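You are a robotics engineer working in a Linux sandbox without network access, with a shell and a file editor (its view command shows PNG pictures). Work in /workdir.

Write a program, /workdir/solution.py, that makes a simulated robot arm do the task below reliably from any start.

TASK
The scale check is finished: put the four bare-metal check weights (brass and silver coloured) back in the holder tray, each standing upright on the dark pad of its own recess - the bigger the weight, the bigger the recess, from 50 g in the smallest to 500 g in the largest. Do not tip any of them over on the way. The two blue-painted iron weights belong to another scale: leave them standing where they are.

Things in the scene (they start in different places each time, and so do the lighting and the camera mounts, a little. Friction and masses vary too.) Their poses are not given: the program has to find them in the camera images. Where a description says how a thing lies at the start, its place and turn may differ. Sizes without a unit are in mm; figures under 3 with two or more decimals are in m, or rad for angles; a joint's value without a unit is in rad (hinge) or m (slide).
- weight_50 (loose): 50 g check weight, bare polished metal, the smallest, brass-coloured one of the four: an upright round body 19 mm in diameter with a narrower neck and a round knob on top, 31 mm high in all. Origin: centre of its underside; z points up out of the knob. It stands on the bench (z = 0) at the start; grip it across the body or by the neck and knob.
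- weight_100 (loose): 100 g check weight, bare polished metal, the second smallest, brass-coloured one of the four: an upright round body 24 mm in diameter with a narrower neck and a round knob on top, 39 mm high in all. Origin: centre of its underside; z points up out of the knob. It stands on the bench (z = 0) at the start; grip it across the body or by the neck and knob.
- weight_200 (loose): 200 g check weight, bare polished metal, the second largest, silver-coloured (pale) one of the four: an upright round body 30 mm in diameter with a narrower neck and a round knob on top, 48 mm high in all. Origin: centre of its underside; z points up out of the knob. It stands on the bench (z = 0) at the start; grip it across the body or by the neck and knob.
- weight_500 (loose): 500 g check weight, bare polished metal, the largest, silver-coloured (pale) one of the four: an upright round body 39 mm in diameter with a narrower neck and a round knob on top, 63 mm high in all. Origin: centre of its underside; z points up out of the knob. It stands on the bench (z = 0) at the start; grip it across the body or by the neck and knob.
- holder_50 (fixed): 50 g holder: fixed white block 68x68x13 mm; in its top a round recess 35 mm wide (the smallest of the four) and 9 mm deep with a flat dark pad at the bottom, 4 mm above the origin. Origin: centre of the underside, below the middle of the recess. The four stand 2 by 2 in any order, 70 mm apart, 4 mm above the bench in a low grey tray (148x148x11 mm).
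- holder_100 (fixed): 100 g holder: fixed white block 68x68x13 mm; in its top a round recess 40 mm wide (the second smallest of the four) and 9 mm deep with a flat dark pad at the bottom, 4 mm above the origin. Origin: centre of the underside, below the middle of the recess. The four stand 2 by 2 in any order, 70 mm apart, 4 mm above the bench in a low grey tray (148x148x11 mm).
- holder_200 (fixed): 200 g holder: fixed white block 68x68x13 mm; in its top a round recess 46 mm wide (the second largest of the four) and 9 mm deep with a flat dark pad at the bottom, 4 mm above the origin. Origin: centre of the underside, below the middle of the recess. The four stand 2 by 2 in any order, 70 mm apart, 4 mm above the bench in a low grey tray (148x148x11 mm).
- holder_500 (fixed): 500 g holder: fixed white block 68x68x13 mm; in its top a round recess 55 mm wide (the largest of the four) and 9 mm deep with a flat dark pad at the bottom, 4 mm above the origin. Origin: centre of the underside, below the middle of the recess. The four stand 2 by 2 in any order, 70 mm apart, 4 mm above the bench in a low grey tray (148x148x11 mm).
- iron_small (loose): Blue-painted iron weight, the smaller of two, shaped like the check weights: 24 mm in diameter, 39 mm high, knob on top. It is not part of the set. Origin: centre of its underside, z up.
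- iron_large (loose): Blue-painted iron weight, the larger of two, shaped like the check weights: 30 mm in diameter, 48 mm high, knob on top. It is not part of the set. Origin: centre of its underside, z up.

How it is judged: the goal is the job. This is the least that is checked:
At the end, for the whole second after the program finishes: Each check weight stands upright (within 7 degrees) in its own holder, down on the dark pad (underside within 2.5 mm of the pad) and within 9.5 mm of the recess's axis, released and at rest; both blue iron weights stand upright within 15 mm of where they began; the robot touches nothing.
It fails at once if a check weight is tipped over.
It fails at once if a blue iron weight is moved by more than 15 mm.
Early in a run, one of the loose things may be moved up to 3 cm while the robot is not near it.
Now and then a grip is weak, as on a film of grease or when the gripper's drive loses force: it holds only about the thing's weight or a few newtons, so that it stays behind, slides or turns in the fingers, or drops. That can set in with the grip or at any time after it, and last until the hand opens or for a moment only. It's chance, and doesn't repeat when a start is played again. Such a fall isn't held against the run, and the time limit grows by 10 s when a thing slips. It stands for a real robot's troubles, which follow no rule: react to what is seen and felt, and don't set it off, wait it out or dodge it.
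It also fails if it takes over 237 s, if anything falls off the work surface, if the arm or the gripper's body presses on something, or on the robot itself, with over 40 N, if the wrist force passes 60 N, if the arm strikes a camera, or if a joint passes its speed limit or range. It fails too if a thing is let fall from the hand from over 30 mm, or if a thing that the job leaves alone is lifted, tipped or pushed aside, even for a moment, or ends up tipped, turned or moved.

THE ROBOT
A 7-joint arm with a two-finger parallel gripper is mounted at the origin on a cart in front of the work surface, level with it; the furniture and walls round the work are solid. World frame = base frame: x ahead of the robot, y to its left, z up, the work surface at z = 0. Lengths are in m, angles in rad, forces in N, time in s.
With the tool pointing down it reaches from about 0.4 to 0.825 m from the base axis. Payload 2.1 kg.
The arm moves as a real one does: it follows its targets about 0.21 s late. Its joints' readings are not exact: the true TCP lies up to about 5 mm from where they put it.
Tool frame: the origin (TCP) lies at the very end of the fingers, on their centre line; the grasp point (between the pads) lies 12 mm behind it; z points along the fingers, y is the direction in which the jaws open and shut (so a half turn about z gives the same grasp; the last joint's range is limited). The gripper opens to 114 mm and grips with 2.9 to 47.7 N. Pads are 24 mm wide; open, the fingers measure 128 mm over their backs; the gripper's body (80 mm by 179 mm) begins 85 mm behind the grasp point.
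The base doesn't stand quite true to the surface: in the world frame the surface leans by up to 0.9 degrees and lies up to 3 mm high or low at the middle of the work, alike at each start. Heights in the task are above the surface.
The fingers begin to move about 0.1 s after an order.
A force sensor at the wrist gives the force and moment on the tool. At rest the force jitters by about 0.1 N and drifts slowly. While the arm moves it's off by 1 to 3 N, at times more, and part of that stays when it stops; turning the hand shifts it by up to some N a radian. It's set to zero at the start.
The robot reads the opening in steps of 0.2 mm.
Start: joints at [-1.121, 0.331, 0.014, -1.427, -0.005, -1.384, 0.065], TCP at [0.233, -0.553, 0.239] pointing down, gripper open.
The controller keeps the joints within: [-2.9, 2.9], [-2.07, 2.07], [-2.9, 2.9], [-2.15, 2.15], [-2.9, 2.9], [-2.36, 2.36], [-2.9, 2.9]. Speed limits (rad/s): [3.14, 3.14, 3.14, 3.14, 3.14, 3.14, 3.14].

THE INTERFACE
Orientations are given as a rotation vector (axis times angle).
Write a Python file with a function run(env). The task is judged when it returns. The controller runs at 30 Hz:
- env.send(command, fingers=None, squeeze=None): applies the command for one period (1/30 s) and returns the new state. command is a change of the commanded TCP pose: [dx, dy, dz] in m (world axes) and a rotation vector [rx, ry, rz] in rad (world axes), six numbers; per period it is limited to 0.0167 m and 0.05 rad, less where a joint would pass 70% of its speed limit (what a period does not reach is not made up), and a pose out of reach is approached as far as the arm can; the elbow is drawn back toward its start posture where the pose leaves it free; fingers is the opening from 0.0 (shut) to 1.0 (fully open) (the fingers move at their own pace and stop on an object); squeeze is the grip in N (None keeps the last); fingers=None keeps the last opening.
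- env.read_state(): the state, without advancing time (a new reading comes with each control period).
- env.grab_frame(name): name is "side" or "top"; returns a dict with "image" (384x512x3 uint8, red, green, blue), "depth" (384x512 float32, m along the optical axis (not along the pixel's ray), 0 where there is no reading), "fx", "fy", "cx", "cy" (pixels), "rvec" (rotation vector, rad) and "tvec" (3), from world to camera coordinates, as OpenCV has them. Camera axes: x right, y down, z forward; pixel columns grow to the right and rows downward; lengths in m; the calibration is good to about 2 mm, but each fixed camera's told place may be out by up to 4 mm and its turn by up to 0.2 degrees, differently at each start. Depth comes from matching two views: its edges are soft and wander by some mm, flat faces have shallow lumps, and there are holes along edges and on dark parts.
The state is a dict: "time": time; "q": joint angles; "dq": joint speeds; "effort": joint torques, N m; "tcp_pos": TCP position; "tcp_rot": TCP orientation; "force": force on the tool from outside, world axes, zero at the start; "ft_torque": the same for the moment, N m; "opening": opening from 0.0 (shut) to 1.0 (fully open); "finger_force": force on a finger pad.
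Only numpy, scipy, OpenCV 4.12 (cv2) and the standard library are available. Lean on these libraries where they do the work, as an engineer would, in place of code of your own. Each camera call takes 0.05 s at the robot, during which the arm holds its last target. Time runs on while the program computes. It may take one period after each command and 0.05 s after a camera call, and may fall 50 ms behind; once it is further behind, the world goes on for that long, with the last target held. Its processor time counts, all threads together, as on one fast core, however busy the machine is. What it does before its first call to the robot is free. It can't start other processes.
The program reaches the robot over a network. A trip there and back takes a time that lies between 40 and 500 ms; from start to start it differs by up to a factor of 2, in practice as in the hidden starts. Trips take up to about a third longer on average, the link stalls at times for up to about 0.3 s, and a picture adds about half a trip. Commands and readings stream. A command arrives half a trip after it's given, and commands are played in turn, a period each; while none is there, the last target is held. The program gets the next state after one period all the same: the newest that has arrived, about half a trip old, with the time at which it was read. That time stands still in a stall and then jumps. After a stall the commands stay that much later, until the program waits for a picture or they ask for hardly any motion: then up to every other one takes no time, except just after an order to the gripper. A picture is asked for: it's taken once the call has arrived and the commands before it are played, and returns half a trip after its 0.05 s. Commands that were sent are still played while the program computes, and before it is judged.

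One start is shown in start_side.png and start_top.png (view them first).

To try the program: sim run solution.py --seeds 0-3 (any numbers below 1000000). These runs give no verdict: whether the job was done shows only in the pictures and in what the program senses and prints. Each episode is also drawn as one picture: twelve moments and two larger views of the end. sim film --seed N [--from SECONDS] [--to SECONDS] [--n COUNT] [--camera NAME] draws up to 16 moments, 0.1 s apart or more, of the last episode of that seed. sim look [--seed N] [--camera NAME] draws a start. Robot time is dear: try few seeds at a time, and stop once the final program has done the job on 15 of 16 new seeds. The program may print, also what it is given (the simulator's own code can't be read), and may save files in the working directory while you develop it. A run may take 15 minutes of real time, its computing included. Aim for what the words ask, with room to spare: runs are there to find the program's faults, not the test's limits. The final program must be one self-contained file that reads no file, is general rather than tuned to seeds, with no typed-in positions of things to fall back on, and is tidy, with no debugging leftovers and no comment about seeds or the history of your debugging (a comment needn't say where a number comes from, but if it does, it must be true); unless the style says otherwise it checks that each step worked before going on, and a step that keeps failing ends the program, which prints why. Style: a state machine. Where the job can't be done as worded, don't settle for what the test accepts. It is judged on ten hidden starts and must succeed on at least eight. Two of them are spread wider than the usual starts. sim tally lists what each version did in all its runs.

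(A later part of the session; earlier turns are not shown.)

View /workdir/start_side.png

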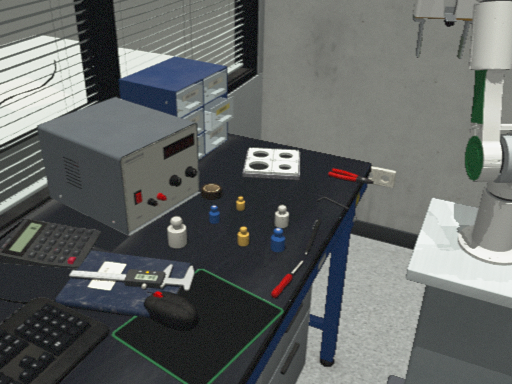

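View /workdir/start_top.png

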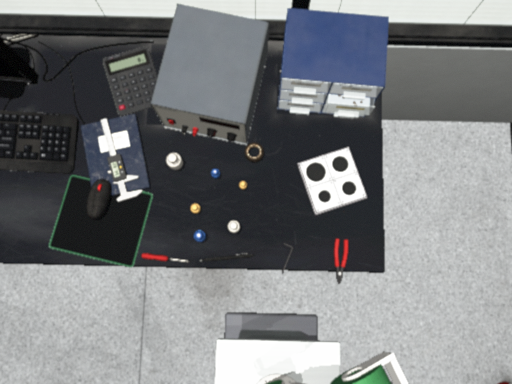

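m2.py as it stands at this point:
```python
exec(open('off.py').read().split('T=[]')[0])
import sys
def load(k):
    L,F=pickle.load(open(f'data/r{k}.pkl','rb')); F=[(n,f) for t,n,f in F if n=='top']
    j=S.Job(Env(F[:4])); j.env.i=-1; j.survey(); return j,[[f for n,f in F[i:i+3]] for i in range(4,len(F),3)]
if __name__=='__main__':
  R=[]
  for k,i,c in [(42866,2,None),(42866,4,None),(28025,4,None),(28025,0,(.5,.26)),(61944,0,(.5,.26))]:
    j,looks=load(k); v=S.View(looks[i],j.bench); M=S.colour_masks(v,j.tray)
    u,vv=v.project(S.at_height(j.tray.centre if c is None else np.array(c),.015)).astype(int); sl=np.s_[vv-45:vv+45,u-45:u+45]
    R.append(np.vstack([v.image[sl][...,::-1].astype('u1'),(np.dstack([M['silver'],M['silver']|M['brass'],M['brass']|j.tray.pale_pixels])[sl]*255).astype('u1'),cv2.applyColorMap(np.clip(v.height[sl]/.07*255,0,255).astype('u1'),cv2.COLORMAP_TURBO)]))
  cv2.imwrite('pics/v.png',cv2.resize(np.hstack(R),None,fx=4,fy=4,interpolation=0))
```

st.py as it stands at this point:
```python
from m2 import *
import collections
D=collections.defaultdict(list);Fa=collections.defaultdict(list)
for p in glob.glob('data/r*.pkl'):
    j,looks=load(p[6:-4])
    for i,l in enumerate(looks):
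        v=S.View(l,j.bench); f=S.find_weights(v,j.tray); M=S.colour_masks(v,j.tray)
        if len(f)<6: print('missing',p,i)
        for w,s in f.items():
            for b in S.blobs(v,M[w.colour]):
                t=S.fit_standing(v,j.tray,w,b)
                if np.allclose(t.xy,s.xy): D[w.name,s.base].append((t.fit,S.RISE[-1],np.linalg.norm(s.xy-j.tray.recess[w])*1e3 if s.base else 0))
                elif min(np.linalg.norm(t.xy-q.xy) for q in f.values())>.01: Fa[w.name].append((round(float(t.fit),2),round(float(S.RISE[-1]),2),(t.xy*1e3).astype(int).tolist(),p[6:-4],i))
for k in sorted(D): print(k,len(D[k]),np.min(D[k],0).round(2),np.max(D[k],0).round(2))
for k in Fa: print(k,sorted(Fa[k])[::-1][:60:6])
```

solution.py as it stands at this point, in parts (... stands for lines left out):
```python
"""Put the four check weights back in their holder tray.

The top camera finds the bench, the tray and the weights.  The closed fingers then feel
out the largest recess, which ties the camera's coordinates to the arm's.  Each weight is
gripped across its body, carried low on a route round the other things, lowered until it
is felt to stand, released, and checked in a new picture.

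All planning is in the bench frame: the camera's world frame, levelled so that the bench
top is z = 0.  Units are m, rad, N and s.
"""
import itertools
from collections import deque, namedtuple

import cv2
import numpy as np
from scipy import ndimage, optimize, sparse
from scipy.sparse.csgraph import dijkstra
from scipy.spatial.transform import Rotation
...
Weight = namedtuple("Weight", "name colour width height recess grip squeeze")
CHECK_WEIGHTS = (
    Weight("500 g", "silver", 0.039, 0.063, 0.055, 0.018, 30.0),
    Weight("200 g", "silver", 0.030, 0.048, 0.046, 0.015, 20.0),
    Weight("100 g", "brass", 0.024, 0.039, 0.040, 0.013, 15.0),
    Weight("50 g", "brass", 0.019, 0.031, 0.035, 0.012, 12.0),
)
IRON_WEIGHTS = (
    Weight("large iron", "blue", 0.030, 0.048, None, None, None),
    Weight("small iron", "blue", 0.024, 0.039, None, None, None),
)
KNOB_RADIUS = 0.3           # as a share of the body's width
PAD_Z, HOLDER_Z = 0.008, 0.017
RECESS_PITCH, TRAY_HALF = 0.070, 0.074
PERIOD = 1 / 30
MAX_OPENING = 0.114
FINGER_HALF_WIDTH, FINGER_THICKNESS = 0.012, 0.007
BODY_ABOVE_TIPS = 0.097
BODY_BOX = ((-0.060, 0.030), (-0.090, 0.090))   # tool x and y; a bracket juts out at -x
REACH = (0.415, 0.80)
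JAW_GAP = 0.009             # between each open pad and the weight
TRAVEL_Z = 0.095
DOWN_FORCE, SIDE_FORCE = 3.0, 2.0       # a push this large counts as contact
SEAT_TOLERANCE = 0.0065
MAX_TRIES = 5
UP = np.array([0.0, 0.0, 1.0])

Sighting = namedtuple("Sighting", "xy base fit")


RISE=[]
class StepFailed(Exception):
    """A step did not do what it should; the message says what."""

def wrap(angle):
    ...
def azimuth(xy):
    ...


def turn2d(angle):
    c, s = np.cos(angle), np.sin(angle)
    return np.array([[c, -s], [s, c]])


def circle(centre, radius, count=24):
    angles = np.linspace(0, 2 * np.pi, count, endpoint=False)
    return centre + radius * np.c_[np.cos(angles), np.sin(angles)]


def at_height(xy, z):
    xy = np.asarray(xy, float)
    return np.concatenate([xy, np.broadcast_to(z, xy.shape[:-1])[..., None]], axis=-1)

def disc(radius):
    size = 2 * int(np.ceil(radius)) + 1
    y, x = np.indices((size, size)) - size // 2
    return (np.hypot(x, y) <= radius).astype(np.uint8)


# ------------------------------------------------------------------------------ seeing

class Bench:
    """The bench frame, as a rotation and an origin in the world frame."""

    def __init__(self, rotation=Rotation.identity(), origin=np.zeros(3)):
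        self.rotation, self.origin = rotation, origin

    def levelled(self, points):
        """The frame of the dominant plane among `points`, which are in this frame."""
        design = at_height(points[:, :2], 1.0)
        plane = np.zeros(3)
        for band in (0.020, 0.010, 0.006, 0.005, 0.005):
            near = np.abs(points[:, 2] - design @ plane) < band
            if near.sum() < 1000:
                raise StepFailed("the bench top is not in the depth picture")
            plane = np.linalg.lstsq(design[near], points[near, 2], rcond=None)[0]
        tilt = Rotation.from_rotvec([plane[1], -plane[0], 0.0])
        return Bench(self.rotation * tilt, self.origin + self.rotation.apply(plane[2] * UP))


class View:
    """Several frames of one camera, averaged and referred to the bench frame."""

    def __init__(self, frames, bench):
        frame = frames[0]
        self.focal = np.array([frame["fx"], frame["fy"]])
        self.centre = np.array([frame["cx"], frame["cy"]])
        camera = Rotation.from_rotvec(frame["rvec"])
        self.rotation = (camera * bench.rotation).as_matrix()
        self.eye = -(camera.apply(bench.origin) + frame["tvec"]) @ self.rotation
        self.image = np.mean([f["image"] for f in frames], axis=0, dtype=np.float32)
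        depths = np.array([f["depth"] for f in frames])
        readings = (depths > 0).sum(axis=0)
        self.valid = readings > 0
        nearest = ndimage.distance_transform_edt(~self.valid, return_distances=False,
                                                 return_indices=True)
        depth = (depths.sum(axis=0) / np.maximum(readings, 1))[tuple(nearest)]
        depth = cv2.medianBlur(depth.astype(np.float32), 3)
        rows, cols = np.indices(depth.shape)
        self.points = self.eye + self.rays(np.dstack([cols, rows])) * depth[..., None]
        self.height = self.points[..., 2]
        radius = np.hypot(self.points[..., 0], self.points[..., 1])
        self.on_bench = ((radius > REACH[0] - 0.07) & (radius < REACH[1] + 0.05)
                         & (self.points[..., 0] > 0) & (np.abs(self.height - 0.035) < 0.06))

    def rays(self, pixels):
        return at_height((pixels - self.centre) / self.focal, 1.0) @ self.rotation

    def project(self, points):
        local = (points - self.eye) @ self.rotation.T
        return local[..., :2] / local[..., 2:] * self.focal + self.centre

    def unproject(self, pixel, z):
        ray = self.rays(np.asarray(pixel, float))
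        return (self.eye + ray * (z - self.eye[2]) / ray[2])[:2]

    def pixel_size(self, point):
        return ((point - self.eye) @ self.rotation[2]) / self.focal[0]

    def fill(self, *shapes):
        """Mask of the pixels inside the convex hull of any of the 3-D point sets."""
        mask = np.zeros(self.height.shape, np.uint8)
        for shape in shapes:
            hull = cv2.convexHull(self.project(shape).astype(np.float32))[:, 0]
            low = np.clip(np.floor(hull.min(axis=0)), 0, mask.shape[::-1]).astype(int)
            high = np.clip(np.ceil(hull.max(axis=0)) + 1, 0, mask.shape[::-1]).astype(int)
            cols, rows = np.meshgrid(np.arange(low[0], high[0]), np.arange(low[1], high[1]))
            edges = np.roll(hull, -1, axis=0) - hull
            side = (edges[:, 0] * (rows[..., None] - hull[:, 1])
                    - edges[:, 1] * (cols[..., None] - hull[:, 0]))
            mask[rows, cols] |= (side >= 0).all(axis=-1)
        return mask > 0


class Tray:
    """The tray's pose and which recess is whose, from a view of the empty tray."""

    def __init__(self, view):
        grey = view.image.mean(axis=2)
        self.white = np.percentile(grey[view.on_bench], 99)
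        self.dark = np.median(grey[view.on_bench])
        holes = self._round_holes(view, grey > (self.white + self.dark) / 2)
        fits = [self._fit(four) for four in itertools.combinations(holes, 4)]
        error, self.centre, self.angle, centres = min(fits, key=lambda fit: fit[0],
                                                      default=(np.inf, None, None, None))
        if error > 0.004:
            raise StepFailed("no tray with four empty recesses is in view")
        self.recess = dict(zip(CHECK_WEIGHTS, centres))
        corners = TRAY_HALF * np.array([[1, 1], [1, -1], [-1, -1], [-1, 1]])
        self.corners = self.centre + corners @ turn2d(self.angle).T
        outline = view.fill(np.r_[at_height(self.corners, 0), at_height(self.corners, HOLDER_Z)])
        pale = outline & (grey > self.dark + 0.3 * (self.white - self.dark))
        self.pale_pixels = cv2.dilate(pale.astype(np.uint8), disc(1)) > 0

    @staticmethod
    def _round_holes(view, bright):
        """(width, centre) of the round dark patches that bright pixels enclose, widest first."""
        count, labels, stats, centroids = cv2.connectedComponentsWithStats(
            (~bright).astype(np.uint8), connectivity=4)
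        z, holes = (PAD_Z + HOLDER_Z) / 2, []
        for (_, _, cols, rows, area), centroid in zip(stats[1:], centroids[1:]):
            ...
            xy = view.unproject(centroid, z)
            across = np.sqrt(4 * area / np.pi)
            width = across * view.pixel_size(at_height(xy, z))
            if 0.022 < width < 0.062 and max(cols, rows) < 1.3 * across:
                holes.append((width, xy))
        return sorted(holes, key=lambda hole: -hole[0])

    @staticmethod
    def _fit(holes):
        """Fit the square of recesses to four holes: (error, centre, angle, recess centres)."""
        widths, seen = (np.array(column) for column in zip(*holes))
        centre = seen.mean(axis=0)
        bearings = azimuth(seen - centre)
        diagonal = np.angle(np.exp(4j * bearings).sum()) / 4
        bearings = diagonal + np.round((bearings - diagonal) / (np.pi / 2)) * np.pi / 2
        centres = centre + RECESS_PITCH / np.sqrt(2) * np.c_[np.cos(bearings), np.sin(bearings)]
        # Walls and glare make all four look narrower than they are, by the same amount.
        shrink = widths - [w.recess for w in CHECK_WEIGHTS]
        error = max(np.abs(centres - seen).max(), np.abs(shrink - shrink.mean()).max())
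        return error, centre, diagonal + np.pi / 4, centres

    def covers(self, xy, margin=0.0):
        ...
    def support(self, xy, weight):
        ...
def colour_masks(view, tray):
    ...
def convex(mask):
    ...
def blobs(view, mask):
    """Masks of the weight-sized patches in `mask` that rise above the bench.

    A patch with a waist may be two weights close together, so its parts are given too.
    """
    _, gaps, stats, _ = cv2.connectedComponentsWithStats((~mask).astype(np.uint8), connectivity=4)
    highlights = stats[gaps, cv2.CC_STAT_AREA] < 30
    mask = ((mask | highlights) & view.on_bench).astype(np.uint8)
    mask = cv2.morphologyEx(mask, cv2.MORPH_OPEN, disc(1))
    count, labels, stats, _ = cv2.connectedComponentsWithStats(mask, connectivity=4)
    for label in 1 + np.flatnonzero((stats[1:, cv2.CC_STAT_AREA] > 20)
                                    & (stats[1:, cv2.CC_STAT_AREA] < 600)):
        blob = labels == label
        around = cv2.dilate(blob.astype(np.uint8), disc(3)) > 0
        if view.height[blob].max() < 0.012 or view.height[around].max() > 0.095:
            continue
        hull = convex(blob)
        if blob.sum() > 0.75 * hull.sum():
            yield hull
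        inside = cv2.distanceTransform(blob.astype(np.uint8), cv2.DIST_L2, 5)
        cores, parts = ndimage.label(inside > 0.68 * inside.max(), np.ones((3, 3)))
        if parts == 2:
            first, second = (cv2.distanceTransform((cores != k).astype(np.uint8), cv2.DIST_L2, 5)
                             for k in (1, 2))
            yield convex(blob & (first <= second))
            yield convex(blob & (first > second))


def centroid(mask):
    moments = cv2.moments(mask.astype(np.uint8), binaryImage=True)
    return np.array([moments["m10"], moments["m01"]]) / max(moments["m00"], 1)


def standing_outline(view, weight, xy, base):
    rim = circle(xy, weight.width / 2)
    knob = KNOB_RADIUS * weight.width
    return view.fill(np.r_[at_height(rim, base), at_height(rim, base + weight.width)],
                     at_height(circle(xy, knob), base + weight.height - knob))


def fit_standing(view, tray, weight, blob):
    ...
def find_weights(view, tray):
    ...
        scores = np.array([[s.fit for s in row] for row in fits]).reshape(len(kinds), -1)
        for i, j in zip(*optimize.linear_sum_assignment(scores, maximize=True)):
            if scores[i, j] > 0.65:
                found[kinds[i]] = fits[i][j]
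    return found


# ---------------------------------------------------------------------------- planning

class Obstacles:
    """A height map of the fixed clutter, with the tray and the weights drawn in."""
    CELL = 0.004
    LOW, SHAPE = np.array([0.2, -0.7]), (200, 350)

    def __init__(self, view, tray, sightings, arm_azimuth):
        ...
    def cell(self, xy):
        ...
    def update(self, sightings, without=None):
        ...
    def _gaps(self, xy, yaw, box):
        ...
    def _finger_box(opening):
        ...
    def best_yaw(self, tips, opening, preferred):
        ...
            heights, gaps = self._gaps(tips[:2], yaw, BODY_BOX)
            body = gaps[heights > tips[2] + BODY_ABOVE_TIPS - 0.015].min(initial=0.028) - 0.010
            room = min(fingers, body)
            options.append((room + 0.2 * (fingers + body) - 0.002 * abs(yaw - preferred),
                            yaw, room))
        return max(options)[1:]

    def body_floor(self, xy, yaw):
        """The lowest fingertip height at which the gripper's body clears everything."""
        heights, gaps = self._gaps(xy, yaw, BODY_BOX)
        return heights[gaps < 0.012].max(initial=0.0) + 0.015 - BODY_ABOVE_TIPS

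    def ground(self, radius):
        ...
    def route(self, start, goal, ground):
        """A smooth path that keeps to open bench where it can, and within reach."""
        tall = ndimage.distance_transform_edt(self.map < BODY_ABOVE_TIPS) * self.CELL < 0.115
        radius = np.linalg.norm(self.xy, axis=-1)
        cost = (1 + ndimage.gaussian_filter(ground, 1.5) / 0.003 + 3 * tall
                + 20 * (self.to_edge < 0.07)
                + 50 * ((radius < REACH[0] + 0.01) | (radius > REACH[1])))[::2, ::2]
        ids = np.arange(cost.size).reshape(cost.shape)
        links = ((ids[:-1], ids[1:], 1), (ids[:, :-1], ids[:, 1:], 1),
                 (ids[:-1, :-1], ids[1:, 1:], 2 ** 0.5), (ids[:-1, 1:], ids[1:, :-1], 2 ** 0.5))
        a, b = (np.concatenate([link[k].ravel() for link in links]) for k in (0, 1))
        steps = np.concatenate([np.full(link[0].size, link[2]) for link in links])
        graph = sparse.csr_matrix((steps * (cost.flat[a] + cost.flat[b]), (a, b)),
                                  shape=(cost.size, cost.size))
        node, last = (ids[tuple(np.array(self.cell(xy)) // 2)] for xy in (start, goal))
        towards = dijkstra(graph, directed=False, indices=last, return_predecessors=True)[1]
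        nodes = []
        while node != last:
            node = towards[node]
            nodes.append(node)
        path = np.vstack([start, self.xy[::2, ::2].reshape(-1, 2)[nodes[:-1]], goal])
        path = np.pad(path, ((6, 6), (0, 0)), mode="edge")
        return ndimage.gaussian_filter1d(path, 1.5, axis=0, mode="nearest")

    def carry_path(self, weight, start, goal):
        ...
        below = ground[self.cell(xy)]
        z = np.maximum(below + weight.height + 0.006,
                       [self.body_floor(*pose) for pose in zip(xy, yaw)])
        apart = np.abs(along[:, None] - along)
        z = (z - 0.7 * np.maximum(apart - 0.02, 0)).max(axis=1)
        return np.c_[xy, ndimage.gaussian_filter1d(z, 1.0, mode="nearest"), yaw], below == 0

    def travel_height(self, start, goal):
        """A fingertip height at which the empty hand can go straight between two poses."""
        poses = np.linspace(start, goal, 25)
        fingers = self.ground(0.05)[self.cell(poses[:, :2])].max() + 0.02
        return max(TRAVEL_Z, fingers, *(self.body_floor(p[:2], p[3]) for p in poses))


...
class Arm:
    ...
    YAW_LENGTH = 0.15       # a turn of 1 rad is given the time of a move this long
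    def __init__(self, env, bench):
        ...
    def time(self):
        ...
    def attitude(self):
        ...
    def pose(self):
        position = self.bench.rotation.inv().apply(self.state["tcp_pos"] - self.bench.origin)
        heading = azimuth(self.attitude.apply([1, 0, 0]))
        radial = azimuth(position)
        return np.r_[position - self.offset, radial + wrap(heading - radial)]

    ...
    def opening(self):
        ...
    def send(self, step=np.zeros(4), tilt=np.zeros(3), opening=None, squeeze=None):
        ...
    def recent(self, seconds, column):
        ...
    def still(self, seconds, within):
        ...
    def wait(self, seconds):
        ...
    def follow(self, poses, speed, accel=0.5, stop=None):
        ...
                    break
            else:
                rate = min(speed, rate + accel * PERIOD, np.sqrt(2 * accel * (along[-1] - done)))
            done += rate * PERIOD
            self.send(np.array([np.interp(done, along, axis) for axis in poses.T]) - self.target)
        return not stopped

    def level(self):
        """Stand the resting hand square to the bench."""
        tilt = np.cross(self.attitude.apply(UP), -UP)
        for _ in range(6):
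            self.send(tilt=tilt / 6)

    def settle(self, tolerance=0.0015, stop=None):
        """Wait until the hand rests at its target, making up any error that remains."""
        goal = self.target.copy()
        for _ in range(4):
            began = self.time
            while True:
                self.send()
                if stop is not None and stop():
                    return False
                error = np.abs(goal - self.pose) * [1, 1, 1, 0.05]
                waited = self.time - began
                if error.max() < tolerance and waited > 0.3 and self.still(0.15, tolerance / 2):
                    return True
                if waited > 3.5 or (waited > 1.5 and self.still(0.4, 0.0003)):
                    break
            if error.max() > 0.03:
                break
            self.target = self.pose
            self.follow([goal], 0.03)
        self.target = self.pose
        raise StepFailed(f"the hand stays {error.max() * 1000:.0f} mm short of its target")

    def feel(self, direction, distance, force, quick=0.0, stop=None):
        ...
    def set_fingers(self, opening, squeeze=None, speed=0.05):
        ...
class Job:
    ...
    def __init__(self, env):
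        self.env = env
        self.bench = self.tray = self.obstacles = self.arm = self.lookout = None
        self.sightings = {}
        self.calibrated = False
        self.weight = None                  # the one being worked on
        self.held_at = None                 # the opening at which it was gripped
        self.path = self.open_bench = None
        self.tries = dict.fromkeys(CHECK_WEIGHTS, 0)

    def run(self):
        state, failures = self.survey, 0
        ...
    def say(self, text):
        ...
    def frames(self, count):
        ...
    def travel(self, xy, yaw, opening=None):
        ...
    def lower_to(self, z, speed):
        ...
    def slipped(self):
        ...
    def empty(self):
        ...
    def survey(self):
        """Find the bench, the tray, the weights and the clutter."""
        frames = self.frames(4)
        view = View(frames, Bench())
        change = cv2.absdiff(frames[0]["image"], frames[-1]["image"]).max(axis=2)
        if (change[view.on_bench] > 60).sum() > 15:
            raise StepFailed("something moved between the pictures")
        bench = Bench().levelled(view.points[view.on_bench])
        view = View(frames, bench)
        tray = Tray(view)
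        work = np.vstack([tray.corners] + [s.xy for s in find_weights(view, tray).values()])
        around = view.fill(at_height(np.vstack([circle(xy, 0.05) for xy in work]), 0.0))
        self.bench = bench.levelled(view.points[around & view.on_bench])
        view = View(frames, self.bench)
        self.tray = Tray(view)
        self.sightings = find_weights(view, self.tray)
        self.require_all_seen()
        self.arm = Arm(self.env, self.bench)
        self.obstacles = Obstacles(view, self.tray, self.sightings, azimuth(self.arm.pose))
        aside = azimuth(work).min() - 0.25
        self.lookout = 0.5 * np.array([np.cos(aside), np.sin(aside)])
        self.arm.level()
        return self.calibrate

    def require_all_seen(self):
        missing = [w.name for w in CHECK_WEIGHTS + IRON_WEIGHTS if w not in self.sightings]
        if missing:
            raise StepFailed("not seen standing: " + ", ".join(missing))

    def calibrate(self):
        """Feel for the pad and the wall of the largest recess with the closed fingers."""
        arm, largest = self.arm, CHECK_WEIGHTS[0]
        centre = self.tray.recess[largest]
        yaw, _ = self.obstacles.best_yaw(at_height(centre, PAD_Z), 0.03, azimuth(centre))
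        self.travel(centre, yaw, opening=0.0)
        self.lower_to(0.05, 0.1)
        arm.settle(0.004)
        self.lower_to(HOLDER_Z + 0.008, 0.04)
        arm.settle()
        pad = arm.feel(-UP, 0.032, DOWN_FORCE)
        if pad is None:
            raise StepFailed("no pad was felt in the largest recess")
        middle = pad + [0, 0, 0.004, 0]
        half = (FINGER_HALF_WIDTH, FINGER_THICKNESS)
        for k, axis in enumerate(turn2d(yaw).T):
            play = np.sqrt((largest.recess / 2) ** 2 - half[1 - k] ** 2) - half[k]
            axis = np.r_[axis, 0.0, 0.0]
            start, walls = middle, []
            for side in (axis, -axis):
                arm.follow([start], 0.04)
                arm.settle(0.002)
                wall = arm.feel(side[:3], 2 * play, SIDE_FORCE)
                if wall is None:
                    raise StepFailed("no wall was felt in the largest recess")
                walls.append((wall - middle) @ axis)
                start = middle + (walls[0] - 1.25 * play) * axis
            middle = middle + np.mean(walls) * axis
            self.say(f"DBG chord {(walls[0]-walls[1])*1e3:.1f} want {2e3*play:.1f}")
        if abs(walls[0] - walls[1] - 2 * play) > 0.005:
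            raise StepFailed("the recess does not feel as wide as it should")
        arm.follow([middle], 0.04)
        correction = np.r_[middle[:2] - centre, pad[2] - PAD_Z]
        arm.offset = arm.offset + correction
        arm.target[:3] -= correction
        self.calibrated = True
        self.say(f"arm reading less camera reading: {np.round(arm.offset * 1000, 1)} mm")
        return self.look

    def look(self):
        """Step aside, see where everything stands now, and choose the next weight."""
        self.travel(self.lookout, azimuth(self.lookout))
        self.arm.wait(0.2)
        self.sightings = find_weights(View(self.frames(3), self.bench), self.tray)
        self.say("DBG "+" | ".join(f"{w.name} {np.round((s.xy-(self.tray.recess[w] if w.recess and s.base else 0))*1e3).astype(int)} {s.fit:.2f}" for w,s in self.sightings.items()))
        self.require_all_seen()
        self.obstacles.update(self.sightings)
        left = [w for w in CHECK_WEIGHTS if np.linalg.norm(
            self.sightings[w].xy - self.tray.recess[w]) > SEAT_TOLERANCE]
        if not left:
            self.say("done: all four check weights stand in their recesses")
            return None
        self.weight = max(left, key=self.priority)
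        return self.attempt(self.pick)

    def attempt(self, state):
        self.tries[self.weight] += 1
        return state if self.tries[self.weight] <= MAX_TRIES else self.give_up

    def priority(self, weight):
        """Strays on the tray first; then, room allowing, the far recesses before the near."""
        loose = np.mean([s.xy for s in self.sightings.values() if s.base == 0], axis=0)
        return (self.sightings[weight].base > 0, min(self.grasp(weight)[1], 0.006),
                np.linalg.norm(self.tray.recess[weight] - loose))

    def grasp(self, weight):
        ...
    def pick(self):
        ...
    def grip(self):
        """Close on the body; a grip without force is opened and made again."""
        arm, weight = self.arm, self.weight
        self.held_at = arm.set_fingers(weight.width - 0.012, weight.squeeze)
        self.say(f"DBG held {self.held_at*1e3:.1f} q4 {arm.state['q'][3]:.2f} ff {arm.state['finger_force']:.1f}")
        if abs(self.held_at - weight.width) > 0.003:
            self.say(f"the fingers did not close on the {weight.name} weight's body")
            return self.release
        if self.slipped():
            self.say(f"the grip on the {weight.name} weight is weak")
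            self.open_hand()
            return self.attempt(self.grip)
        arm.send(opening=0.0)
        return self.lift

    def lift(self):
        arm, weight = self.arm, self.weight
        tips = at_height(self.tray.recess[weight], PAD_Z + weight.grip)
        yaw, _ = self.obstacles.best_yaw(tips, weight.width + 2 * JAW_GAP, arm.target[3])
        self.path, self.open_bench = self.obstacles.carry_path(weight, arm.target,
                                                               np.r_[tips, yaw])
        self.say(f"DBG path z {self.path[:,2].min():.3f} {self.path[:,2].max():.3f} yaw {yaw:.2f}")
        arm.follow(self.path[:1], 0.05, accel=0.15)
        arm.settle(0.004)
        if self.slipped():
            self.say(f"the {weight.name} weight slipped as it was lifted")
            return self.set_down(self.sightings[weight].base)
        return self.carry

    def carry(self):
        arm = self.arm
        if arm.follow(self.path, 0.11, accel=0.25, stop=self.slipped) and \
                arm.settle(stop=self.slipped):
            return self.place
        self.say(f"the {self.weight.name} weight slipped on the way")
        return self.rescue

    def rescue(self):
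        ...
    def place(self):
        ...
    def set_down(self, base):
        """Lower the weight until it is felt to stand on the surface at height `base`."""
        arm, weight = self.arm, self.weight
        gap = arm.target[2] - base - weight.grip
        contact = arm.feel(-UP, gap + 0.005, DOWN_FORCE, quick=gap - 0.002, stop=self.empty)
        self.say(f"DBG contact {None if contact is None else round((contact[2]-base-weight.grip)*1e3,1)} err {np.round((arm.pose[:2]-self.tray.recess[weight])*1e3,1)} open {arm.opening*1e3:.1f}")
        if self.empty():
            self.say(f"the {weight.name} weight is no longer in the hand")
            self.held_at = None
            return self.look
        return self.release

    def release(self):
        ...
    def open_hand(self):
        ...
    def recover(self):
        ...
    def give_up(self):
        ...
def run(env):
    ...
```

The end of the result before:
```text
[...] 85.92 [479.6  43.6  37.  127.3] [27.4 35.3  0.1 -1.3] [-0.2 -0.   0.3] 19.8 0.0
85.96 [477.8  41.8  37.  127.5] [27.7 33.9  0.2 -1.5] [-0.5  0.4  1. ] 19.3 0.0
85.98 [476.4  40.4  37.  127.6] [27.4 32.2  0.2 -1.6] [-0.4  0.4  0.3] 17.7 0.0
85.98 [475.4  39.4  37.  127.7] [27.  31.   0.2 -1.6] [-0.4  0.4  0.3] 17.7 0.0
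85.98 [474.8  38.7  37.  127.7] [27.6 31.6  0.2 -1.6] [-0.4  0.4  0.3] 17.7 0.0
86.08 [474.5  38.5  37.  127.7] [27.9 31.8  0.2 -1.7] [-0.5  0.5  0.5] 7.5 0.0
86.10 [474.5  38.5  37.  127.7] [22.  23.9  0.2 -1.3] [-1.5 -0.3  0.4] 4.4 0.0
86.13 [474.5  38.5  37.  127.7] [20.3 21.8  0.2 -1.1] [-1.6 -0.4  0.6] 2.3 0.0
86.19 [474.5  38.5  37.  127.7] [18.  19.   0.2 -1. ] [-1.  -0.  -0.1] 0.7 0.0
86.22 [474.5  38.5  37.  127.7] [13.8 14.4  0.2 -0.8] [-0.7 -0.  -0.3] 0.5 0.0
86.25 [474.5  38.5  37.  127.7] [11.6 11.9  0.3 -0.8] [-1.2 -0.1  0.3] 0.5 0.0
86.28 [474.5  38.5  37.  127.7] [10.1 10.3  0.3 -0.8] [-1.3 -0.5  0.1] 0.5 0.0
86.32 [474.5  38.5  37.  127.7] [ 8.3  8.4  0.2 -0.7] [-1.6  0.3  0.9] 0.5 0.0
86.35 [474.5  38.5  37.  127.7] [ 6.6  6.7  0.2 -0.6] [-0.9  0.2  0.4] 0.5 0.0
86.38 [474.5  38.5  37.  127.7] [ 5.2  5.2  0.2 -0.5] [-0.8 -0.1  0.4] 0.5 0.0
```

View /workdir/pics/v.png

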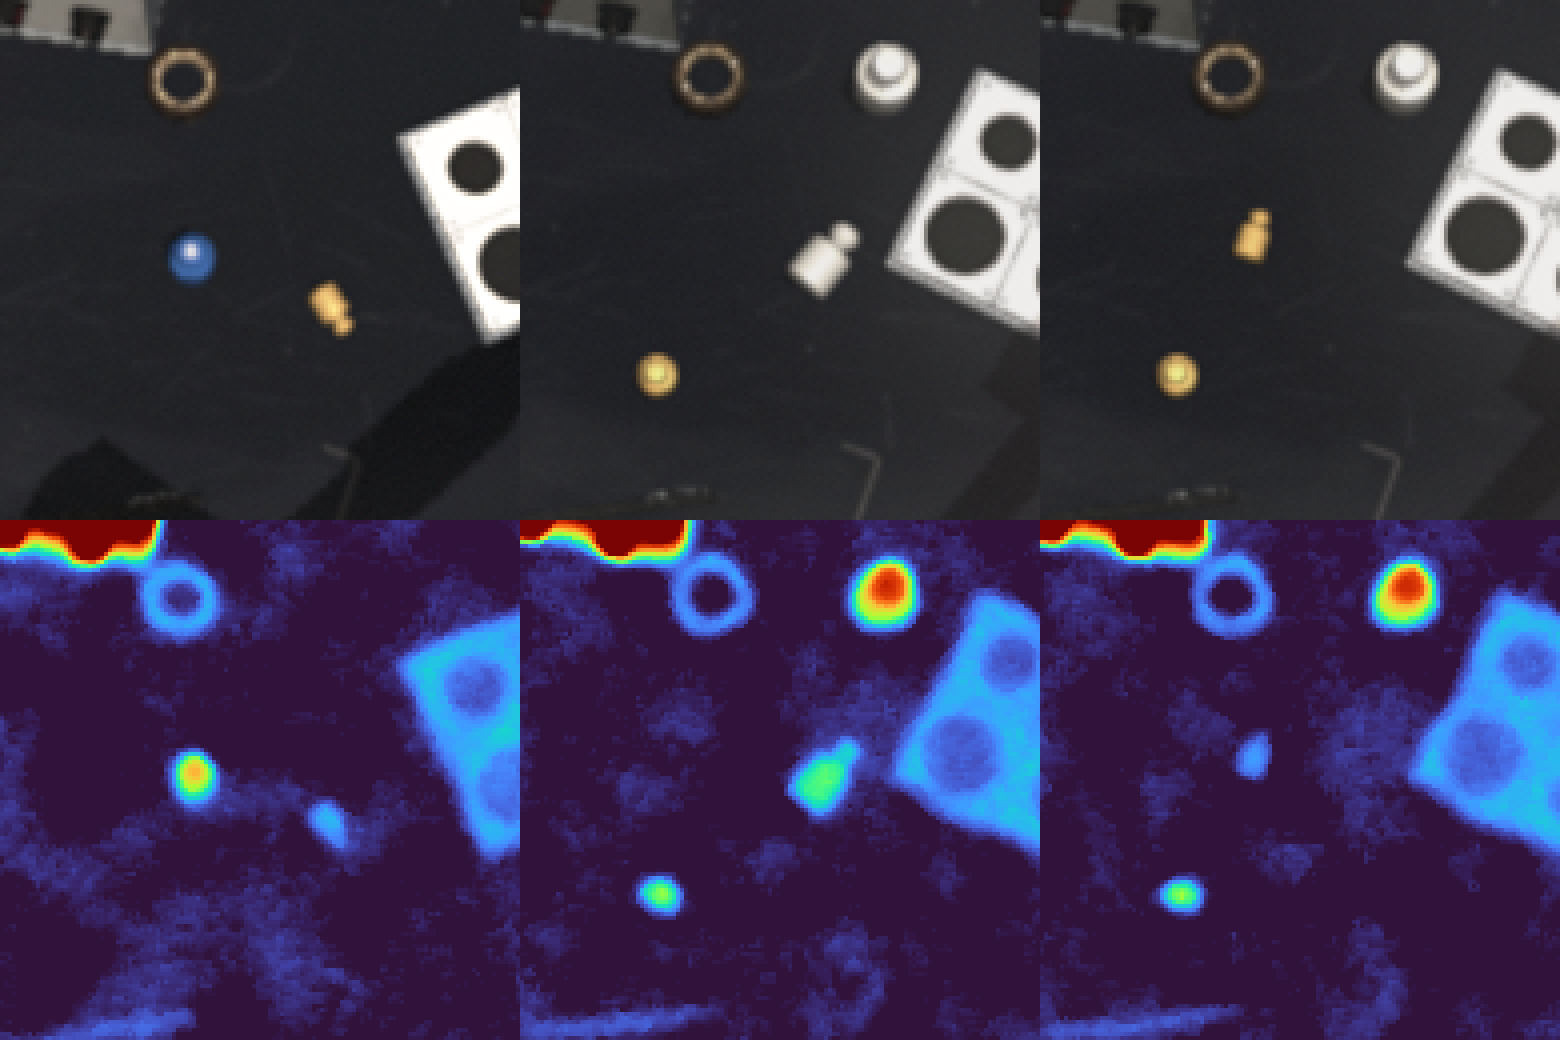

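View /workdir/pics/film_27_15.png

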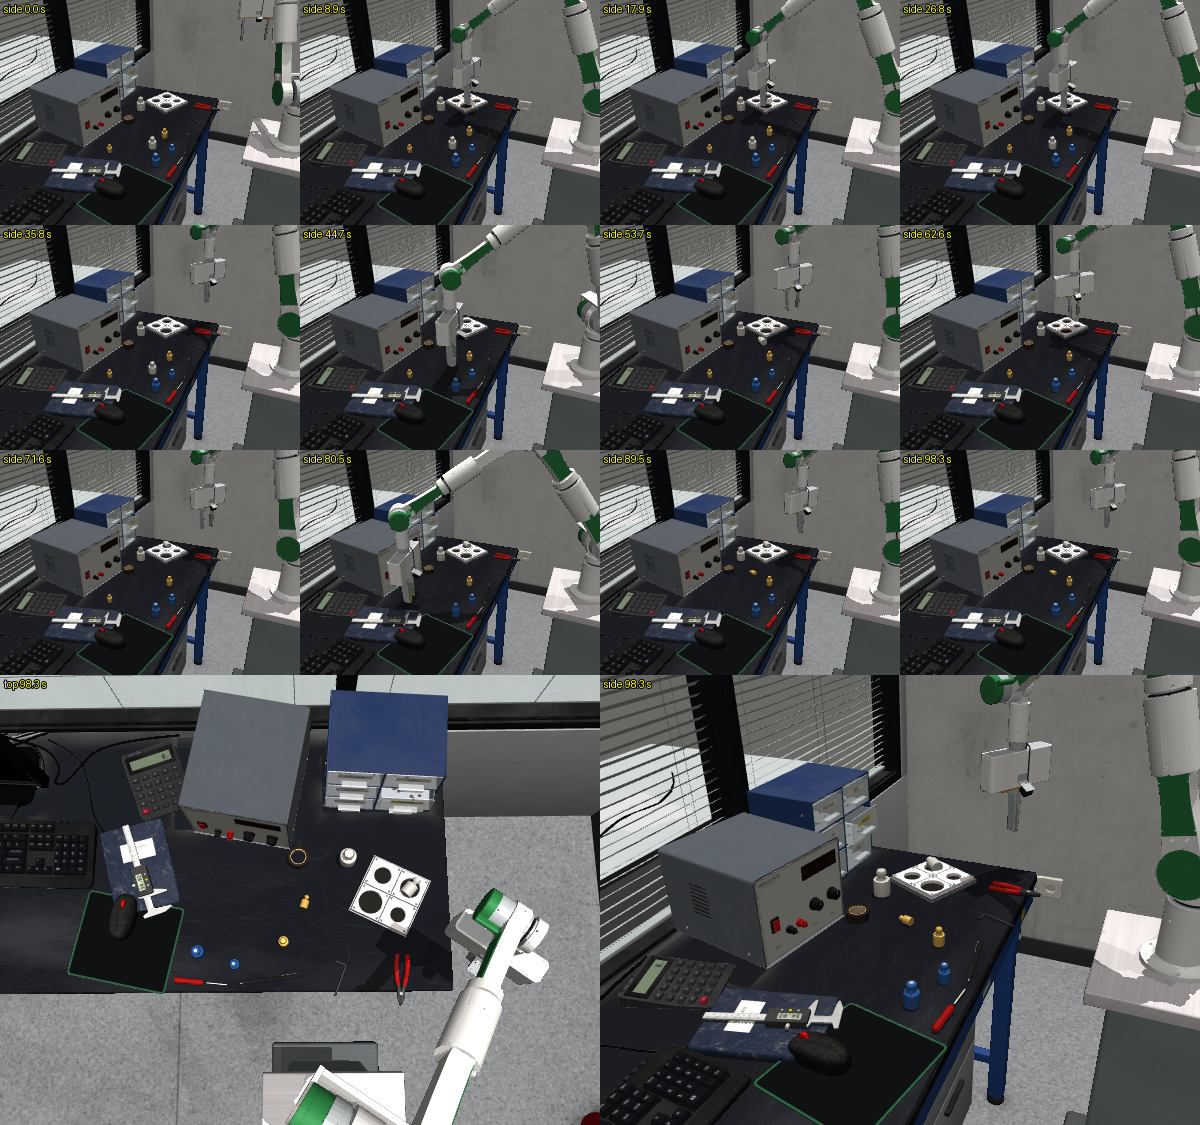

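```bash
cd /workdir; python3 - <<'E'
s=open('solution.py').read()
def rep(a,b):
    global s
    assert s.count(a)==1,a
    s=s.replace(a,b)
def between(a,b,new):
    global s
    i=s.index(a); j=s.index(b,i); s=s[:i]+new+s[j:]
rep('''is felt to stand, released, and checked in a new picture.
''','''is felt to stand, released, and checked in a new picture.  A weight that slips is found
again and regripped; if it has fallen on its side it is first stood up.
''')
rep('''Sighting = namedtuple("Sighting", "xy base fit")''','''# `xy` is the middle of the body, `base` the height of what it rests on and `fit` the overlap
# of model and picture.  `heading` is where the knob of a lying weight points, else None.
Sighting = namedtuple("Sighting", "xy base fit heading")''')
rep("SEAT_TOLERANCE = 0.0065\n","LEAN = np.radians(68)       # turns a lying weight far enough for it to rock upright\n")
rep('''def circle(centre, radius, count=24):
    angles = np.linspace(0, 2 * np.pi, count, endpoint=False)
    return centre + radius * np.c_[np.cos(angles), np.sin(angles)]
''','''def unit(angle):
    return np.stack([np.cos(angle), np.sin(angle)], axis=-1)


def circle(centre, radius):
    return centre + radius * unit(np.linspace(0, 2 * np.pi, 24, endpoint=False))
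''')
rep("np.c_[np.cos(bearings), np.sin(bearings)]","unit(bearings)")
rep("0.5 * np.array([np.cos(aside), np.sin(aside)])","0.5 * unit(azimuth(work).min() - 0.25)")
rep("        aside = azimuth(work).min() - 0.25\n","")
rep("view.height[blob].max() < 0.012","view.height[blob].max() < 0.008")
rep('''        hull = convex(blob)
        if blob.sum() > 0.75 * hull.sum():
            yield hull
''','''        if blob.sum() > 0.7 * convex(blob).sum():
            yield blob
''')
rep("yield convex(blob & (first <= second))","yield blob & (first <= second)")
rep("yield convex(blob & (first > second))","yield blob & (first > second)")
between("def standing_outline","# ---------------------------------------------------------------------------- planning",'''def outline(view, weight, xy, base, heading):
    """The pixels that a standing weight would cover, or one that lies with this heading."""
    radius, knob = weight.width / 2, KNOB_RADIUS * weight.width
    middle = at_height(xy, base + radius)
    if heading is None:
        axis, across = UP, np.eye(3)[:2]
    else:
        axis = at_height(unit(heading), 0.0)
        across = np.array([np.cross(axis, UP), UP])
    rim = middle + circle(0.0, radius) @ across
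    ball = middle + (weight.height - radius - knob) * axis + at_height(circle(0.0, knob), 0.0)
    return view.fill(np.r_[rim - radius * axis, rim + radius * axis], ball)


def fit_outline(view, tray, weight, blob, heading=None):
    """Place the weight so that its outline covers `blob`."""
    seen = centroid(blob)
    xy = view.unproject(seen, weight.width / 2)
    for _ in range(2):
        base = tray.support(xy, weight)
        drawn = centroid(outline(view, weight, xy, base, heading))
        xy = xy + view.unproject(seen, base) - view.unproject(drawn, base)
    drawn = outline(view, weight, xy, base, heading)

    # Its top must also be at the right height; soft depth edges make it look a little low.
    ring = cv2.morphologyEx(cv2.dilate(blob.astype(np.uint8), disc(5)), cv2.MORPH_GRADIENT, disc(1))
    floor = base if base > 0 else max(np.median(view.height[ring > 0]), 0.0)
    excess = view.height[blob].max() - floor - (weight.height if heading is None else weight.width)
    RISE.append(excess)
    overlap = (drawn & blob).sum() / (drawn | blob).sum()
    return Sighting(xy, base, overlap if abs(excess) < 0.0125 else 0.0, heading)


def fit_weight(view, tray, weight, blob):
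    """The best account of `blob` as this weight: standing, or lying along its long axis."""
    fits = [fit_outline(view, tray, weight, convex(blob))]
    spread, axes = np.linalg.eigh(np.cov(np.argwhere(blob)[:, ::-1].T))
    if weight in CHECK_WEIGHTS and spread[1] > 1.5 * spread[0]:
        seen = centroid(blob)
        heading = azimuth(view.unproject(seen + axes[:, 1], 0.0) - view.unproject(seen, 0.0))
        fits += [fit_outline(view, tray, weight, blob, heading + turn) for turn in (0, np.pi)]
    return max(fits, key=lambda sighting: sighting.fit)


def find_weights(view, tray):
    """A sighting of each weight that can be made out."""
    found = {}
    for colour, mask in colour_masks(view, tray).items():
        kinds = [w for w in CHECK_WEIGHTS + IRON_WEIGHTS if w.colour == colour]
        patches = list(blobs(view, mask))
        fits = [[fit_weight(view, tray, w, blob) for blob in patches] for w in kinds]
        scores = np.array([[s.fit for s in row] for row in fits]).reshape(len(kinds), -1)
        for i, j in zip(*optimize.linear_sum_assignment(scores, maximize=True)):
            if scores[i, j] > 0.62:
                found[kinds[i]] = fits[i][j]
    return found


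''')
between("    @staticmethod\n    def _finger_box","    def body_floor",'''    def room(self, tips, yaw, opening):
        """The clearances, up to what is ample, of the fingers and of the gripper's body."""
        back = opening / 2 + FINGER_THICKNESS
        box = (-FINGER_HALF_WIDTH, FINGER_HALF_WIDTH), (-back, back)
        heights, gaps = self._gaps(tips[:2], yaw, box)
        fingers = gaps[heights > tips[2] - 0.002].min(initial=0.018)
        heights, gaps = self._gaps(tips[:2], yaw, BODY_BOX)
        body = gaps[heights > tips[2] + BODY_ABOVE_TIPS - 0.015].min(initial=0.028) - 0.010
        return fingers, body

    def best_yaw(self, tips, opening, preferred):
        """The roomiest yaw for the hand at `tips`, and of equals the nearest to `preferred`."""
        def merit(yaw):
            room = self.room(tips, yaw, opening)
            return min(room) + 0.2 * sum(room) - 0.002 * abs(yaw - preferred)
        return max(azimuth(tips) + np.radians(np.arange(-120, 121, 5)), key=merit)

''')
rep('''    def travel_height(self''','''    def leaning_place(self, near):
        """A free spot, and a yaw with which the hand can lean far over while it is there.

        The hand leans across the arm's direction, where the wrist has reach for it.
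        """
        radius = np.linalg.norm(self.xy, axis=-1)
        free = ((self.ground(0.05) == 0) & (self.to_edge > 0.06)
                & (radius > REACH[0] + 0.03) & (radius < 0.65))
        spots = self.xy[::4, ::4][free[::4, ::4]]
        for xy in spots[np.argsort(np.linalg.norm(spots - near, axis=1))][:200]:
            for yaw in azimuth(xy) + np.radians([-90, 90, -100, 100, -75, 75]):
                back, aside = ((self.points[:, :2] - xy) @ turn2d(yaw)).T
                under = (back > 0.03) & (back < 0.43) & (np.abs(aside) < 0.11)
                if np.all(self.points[under, 2] < 0.25 * back[under]):
                    return xy, yaw
        raise StepFailed("no free place to stand the weight up")

    def travel_height(self''')
rep("50 * ((radius < REACH[0] + 0.01) | (radius > REACH[1])))[::2, ::2]","2 * (radius < REACH[0] + 0.04)\n                + 50 * ((radius < REACH[0] + 0.01) | (radius > REACH[1])))[::2, ::2]")
rep("heading = azimuth(self.attitude.apply([1, 0, 0]))","heading = azimuth(self.attitude.apply([0, 1, 0])) + np.pi / 2")
between("    def level(self):","    def settle(",'''    def lean(self, angle):
        """Lean the resting hand by `angle` from upright, towards its x axis, about the tips."""
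        wanted = -at_height(np.sin(angle) * unit(self.target[3]), np.cos(angle))
        for _ in range(3):
            turn = Rotation.align_vectors(wanted, self.attitude.apply(UP))[0].as_rotvec()
            count = int(np.linalg.norm(turn) / 0.4 / PERIOD) + 6
            for share in np.diff(-np.cos(np.linspace(0, np.pi, count + 1))) / 2:
                self.send(tilt=share * turn)
            if np.linalg.norm(turn) < 0.05:
                return
            self.wait(1.0)
            self.settle(0.004)
        raise StepFailed("the hand does not reach its lean")

''')
rep("self.arm.level()","self.arm.lean(0.0)")
rep("yaw, _ = self.obstacles.best_yaw(at_h","yaw = self.obstacles.best_yaw(at_h")
rep("yaw, _ = self.obstacles.best_yaw(tips","yaw = self.obstacles.best_yaw(tips")
rep('"not seen standing: "','"not found: "')
rep('''        self.tries = dict''','''        self.felt_down = set()              # the weights that were felt to land on their pads
        self.tries = dict''')
between("        left = [w for w in CHECK_WEIGHTS if np","        if not left","        left = [w for w in CHECK_WEIGHTS if not self.seated(w)]\n")
rep("        return self.attempt(self.pick)\n","        self.felt_down.discard(self.weight)\n        return self.attempt(self.pick)\n")
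between("    def priority(","    def pick(",'''    def seated(self, weight):
        """One that fell into its recess might lean on the rim, so it must be nearer the middle."""
        seen = self.sightings[weight]
        offset = np.linalg.norm(seen.xy - self.tray.recess[weight])
        return seen.heading is None and offset < (0.0065 if weight in self.felt_down else 0.0035)

    def priority(self, weight):
        """Fallen ones first; then, room allowing, the far recesses before the near."""
        seen = self.sightings[weight]
        loose = np.mean([s.xy for s in self.sightings.values() if s.base == 0], axis=0)
        return (seen.heading is not None or seen.base > 0, min(self.grasp(weight)[1], 0.006),
                np.linalg.norm(self.tray.recess[weight] - loose))

    def grasp(self, weight):
        """The pose for gripping `weight`, and the clearance it leaves."""
        seen, opening = self.sightings[weight], weight.width + 2 * JAW_GAP
        self.obstacles.update(self.sightings, without=weight)
        radial = azimuth(seen.xy)
        if seen.heading is None:
            tips = at_height(seen.xy, seen.base + weight.grip)
            between = (radial + azimuth(self.tray.recess[weight])) / 2
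            yaw = self.obstacles.best_yaw(tips, opening, between)
        else:
            # Towards the knob, so that the underside juts out beyond the pads.
            shift = max(0.1 * weight.width, FINGER_HALF_WIDTH + 0.006 - weight.width / 2)
            z = max(seen.base + weight.width / 2 - 0.009,
                    (HOLDER_Z if seen.base > 0 else 0.0) + 0.003)
            tips = at_height(seen.xy + shift * unit(seen.heading), z)
            yaw = radial + np.clip(wrap(seen.heading + np.pi - radial), -2.75, 2.75)
        return np.r_[tips, yaw], min(self.obstacles.room(tips, yaw, opening))

''')
rep('''        arm.send(opening=0.0)
        return self.lift
''','''        arm.send(opening=0.0)
        return self.lift if self.sightings[weight].heading is None else self.stand_up

    def stand_up(self):
        """Turn a lying weight nearly upright, rest its edge on the bench and let it go."""
        arm, weight = self.arm, self.weight
        xy, yaw = self.obstacles.leaning_place(arm.target[:2])
        self.say(f"standing the {weight.name} weight up")
        self.say(f"DBG at {xy} {yaw}")
        self.travel(xy, yaw, margin=0.01)
        arm.settle(0.004)
        if self.empty():
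            return self.release
        try:
            arm.lean(LEAN)
            self.lower_to(weight.width + 0.012, 0.05)
            arm.settle(0.003)
            contact = arm.feel(-UP, weight.width + 0.005, DOWN_FORCE, stop=self.empty)
            self.say(f"DBG leaning contact {contact} q {arm.state['q'].round(2)}")
            self.open_hand()
        finally:
            self.lower_to(TRAVEL_Z, 0.06)
            arm.lean(0.0)
        return self.look
''')
rep("self.travel(xy, yaw, margin=0.01)","self.travel(xy, yaw)")
s=s.replace("lower_to","go_to_height")
rep('''            self.held_at = None
            return self.look
        return self.release
''','''            self.held_at = None
            return self.look
        if base == PAD_Z and (contact is None or contact[2] < base + weight.grip + 0.006):
            self.felt_down.add(weight)
        return self.release
''')
rep("f\"{w.name} {np.round((s.xy-(","f\"{w.name} {'' if s.heading is None else 'LYING %.2f'%s.heading} {np.round((s.xy-(")
open('solution.py','w').write(s)
E
cat > st.py <<'E'
from m2 import *
import collections
D=collections.defaultdict(list);Fa=collections.defaultdict(list)
for p in glob.glob('data/r*.pkl'):
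    j,looks=load(p[6:-4])
    for i,l in enumerate(looks):
        v=S.View(l,j.bench); f=S.find_weights(v,j.tray); M=S.colour_masks(v,j.tray)
        if len(f)<6: print('missing',p,i,[w.name for w in f])
        for w,s in f.items():
            if s.heading is not None: print('lying',p,i,w.name,s)
            for b in S.blobs(v,M[w.colour]):
                S.RISE.clear(); t=S.fit_weight(v,j.tray,w,b)
                if np.allclose(t.xy,s.xy):
                    D[w.name,s.base,s.heading is None].append((t.fit,S.RISE[0]*1e3,S.RISE[-1]*1e3))
                    if p[6:-4]=='76233' and w.name=='200 g': print(i,t,S.RISE)
                elif min(np.linalg.norm(t.xy-q.xy) for q in f.values())>.015: Fa[w.name].append((round(float(t.fit),2),t.heading is None,(t.xy*1e3).astype(int).tolist()))
for k in sorted(D): print(k,len(D[k]),np.min(D[k],0).round(2),np.max(D[k],0).round(2))
for k in Fa: print(k,sorted(Fa[k])[::-1][:4])
E
python3 st.py
```

```text
lying data/r38073.pkl 3 50 g Sighting(xy=array([ 0.49167446, -0.01318044]), base=0.0, fit=np.float64(0.8666666666666667), heading=np.float64(-2.5909379935646024))
lying data/r38073.pkl 4 50 g Sighting(xy=array([ 0.49279014, -0.01250428]), base=0.0, fit=np.float64(0.875), heading=np.float64(-2.5639082532762862))
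lying data/r38073.pkl 5 50 g Sighting(xy=array([ 0.49207152, -0.01308003]), base=0.0, fit=np.float64(0.8311688311688312), heading=np.float64(-2.6009232829086013))
lying data/r38073.pkl 6 50 g Sighting(xy=array([ 0.49207152, -0.01308003]), base=0.0, fit=np.float64(0.8311688311688312), heading=np.float64(-2.6009232829086013))
lying data/r38073.pkl 7 50 g Sighting(xy=array([ 0.49207152, -0.01308003]), base=0.0, fit=np.float64(0.8311688311688312), heading=np.float64(-2.6009232829086013))
0 Sighting(xy=array([0.47403616, 0.22054115]), base=0.0, fit=np.float64(0.8671875), heading=None) [np.float64(-0.0037498958438173108)]
lying data/r76233.pkl 1 200 g Sighting(xy=array([0.51706001, 0.00456791]), base=0.0, fit=np.float64(0.9244186046511628), heading=np.float64(5.607871536491755))
1 Sighting(xy=array([0.51706001, 0.00456791]), base=0.0, fit=np.float64(0.9244186046511628), heading=np.float64(5.607871536491755)) [np.float64(-0.019487719174910503), np.float64(-0.0015529326969287716), np.float64(-0.0015529326969287716)]
lying data/r76233.pkl 2 200 g Sighting(xy=array([ 0.56465977, -0.18123882]), base=0.008, fit=np.float64(0.7272727272727273), heading=np.float64(5.463040995844528))
2 Sighting(xy=array([ 0.56465977, -0.18123882]), base=0.008, fit=np.float64(0.7272727272727273), heading=np.float64(5.463040995844528)) [np.float64(-0.016344151770146538), np.float64(0.001655848229853464), np.float64(0.001655848229853464)]
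lying data/r76233.pkl 3 50 g Sighting(xy=array([0.53308584, 0.06342736]), base=0.0, fit=np.float64(0.8857142857142857), heading=np.float64(5.958565244819672))
lying data/r76233.pkl 3 200 g Sighting(xy=array([ 0.56412843, -0.18051485]), base=0.008, fit=np.float64(0.7282608695652174), heading=np.float64(5.421772816909187))
3 Sighting(xy=array([ 0.56412843, -0.18051485]), base=0.008, fit=np.float64(0.7282608695652174), heading=np.float64(5.421772816909187)) [np.float64(-0.016171519650206752), np.float64(0.0018284803497932503), np.float64(0.0018284803497932503)]
lying data/r76233.pkl 4 50 g Sighting(xy=array([0.53308584, 0.06342736]), base=0.0, fit=np.float64(0.8857142857142857), heading=np.float64(5.958565244819672))
lying data/r76233.pkl 4 200 g Sighting(xy=array([ 0.5643023, -0.1813092]), base=0.008, fit=np.float64(0.726775956284153), heading=np.float64(5.502628495032294))
4 Sighting(xy=array([ 0.5643023, -0.1813092]), base=0.008, fit=np.float64(0.726775956284153), heading=np.float64(5.502628495032294)) [np.float64(-0.017585457308505865), np.float64(0.00041454269149413664), np.float64(0.00041454269149413664)]
lying data/r76233.pkl 5 50 g Sighting(xy=array([0.53308584, 0.06342736]), base=0.0, fit=np.float64(0.8857142857142857), heading=np.float64(5.958565244819672))
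lying data/r76233.pkl 5 200 g Sighting(xy=array([ 0.56416719, -0.18105904]), base=0.008, fit=np.float64(0.7096774193548387), heading=np.float64(5.4541722010087685))
5 Sighting(xy=array([ 0.56416719, -0.18105904]), base=0.008, fit=np.float64(0.7096774193548387), heading=np.float64(5.4541722010087685)) [np.float64(-0.01742414143241739), np.float64(0.0005758585675826114), np.float64(0.0005758585675826114)]
lying data/r76233.pkl 6 50 g Sighting(xy=array([0.53308584, 0.06342736]), base=0.0, fit=np.float64(0.8857142857142857), heading=np.float64(5.958565244819672))
lying data/r76233.pkl 6 200 g Sighting(xy=array([ 0.56382049, -0.18074174]), base=0.008, fit=np.float64(0.7010869565217391), heading=np.float64(5.4576514655336545))
6 Sighting(xy=array([ 0.56382049, -0.18074174]), base=0.008, fit=np.float64(0.7010869565217391), heading=np.float64(5.4576514655336545)) [np.float64(-0.01674345079511825), np.float64(0.001256549204881753), np.float64(0.001256549204881753)]
lying data/r76233.pkl 7 50 g Sighting(xy=array([0.53308584, 0.06342736]), base=0.0, fit=np.float64(0.8857142857142857), heading=np.float64(5.958565244819672))
lying data/r76233.pkl 7 200 g Sighting(xy=array([ 0.56426773, -0.18125265]), base=0.008, fit=np.float64(0.7204301075268817), heading=np.float64(5.533432738522374))
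7 Sighting(xy=array([ 0.56426773, -0.18125265]), base=0.008, fit=np.float64(0.7204301075268817), heading=np.float64(5.533432738522374)) [np.float64(-0.0180104805936498), np.float64(-1.04805936497962e-05), np.float64(-1.04805936497962e-05)]
('100 g', 0.0, True) 54 [ 0.79 -6.43 -6.43] [ 0.99 -0.86 11.24]
('100 g', 0.008, True) 35 [ 0.75 -7.71 -7.71] [ 0.92 -0.9  -0.9 ]
('200 g', 0.0, False) 1 [  0.92 -19.49  -1.55] [  0.92 -19.49  -1.55]
('200 g', 0.0, True) 35 [ 0.86 -4.68 -4.68] [ 0.96 -0.31 -0.31]
('200 g', 0.008, False) 6 [ 7.000e-01 -1.801e+01 -1.000e-02] [  0.73 -16.17   1.83]
('200 g', 0.008, True) 47 [ 0.78 -6.81 -6.81] [ 0.98 -0.14 16.45]
('50 g', 0.0, False) 10 [  0.83 -17.91  -5.91] [  0.89 -11.85   0.17]
('50 g', 0.0, True) 48 [  0.73 -10.06 -10.06] [ 1.   -3.93 -3.93]
('50 g', 0.008, True) 31 [ 0.75 -8.6  -8.6 ] [ 0.92 -4.63  7.01]
('500 g', 0.0, True) 50 [ 0.84 -3.46 -3.46] [0.95 0.3  0.3 ]
('500 g', 0.008, True) 39 [ 0.83 -2.68 -2.68] [0.96 2.16 2.16]
('large iron', 0.0, True) 89 [ 0.81 -5.47 -5.47] [0.95 2.18 2.18]
('small iron', 0.0, True) 89 [ 0.75 -6.05 -6.05] [ 1.  -1.3 -1.3]
500 g [(0.47, True, [714, 299]), (0.47, True, [710, 299]), (0.47, True, [710, 298]), (0.46, True, [708, 300])]
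200 g [(0.66, False, [518, 412]), (0.65, False, [518, 412]), (0.65, False, [518, 412]), (0.59, True, [668, 110])]
100 g [(0.24, False, [653, 61]), (0.22, False, [652, 60]), (0.22, False, [652, 60]), (0.22, False, [652, 60])]
50 g [(0.36, False, [653, 60]), (0.35, False, [652, 61]), (0.35, False, [652, 61]), (0.35, False, [652, 61])]
```

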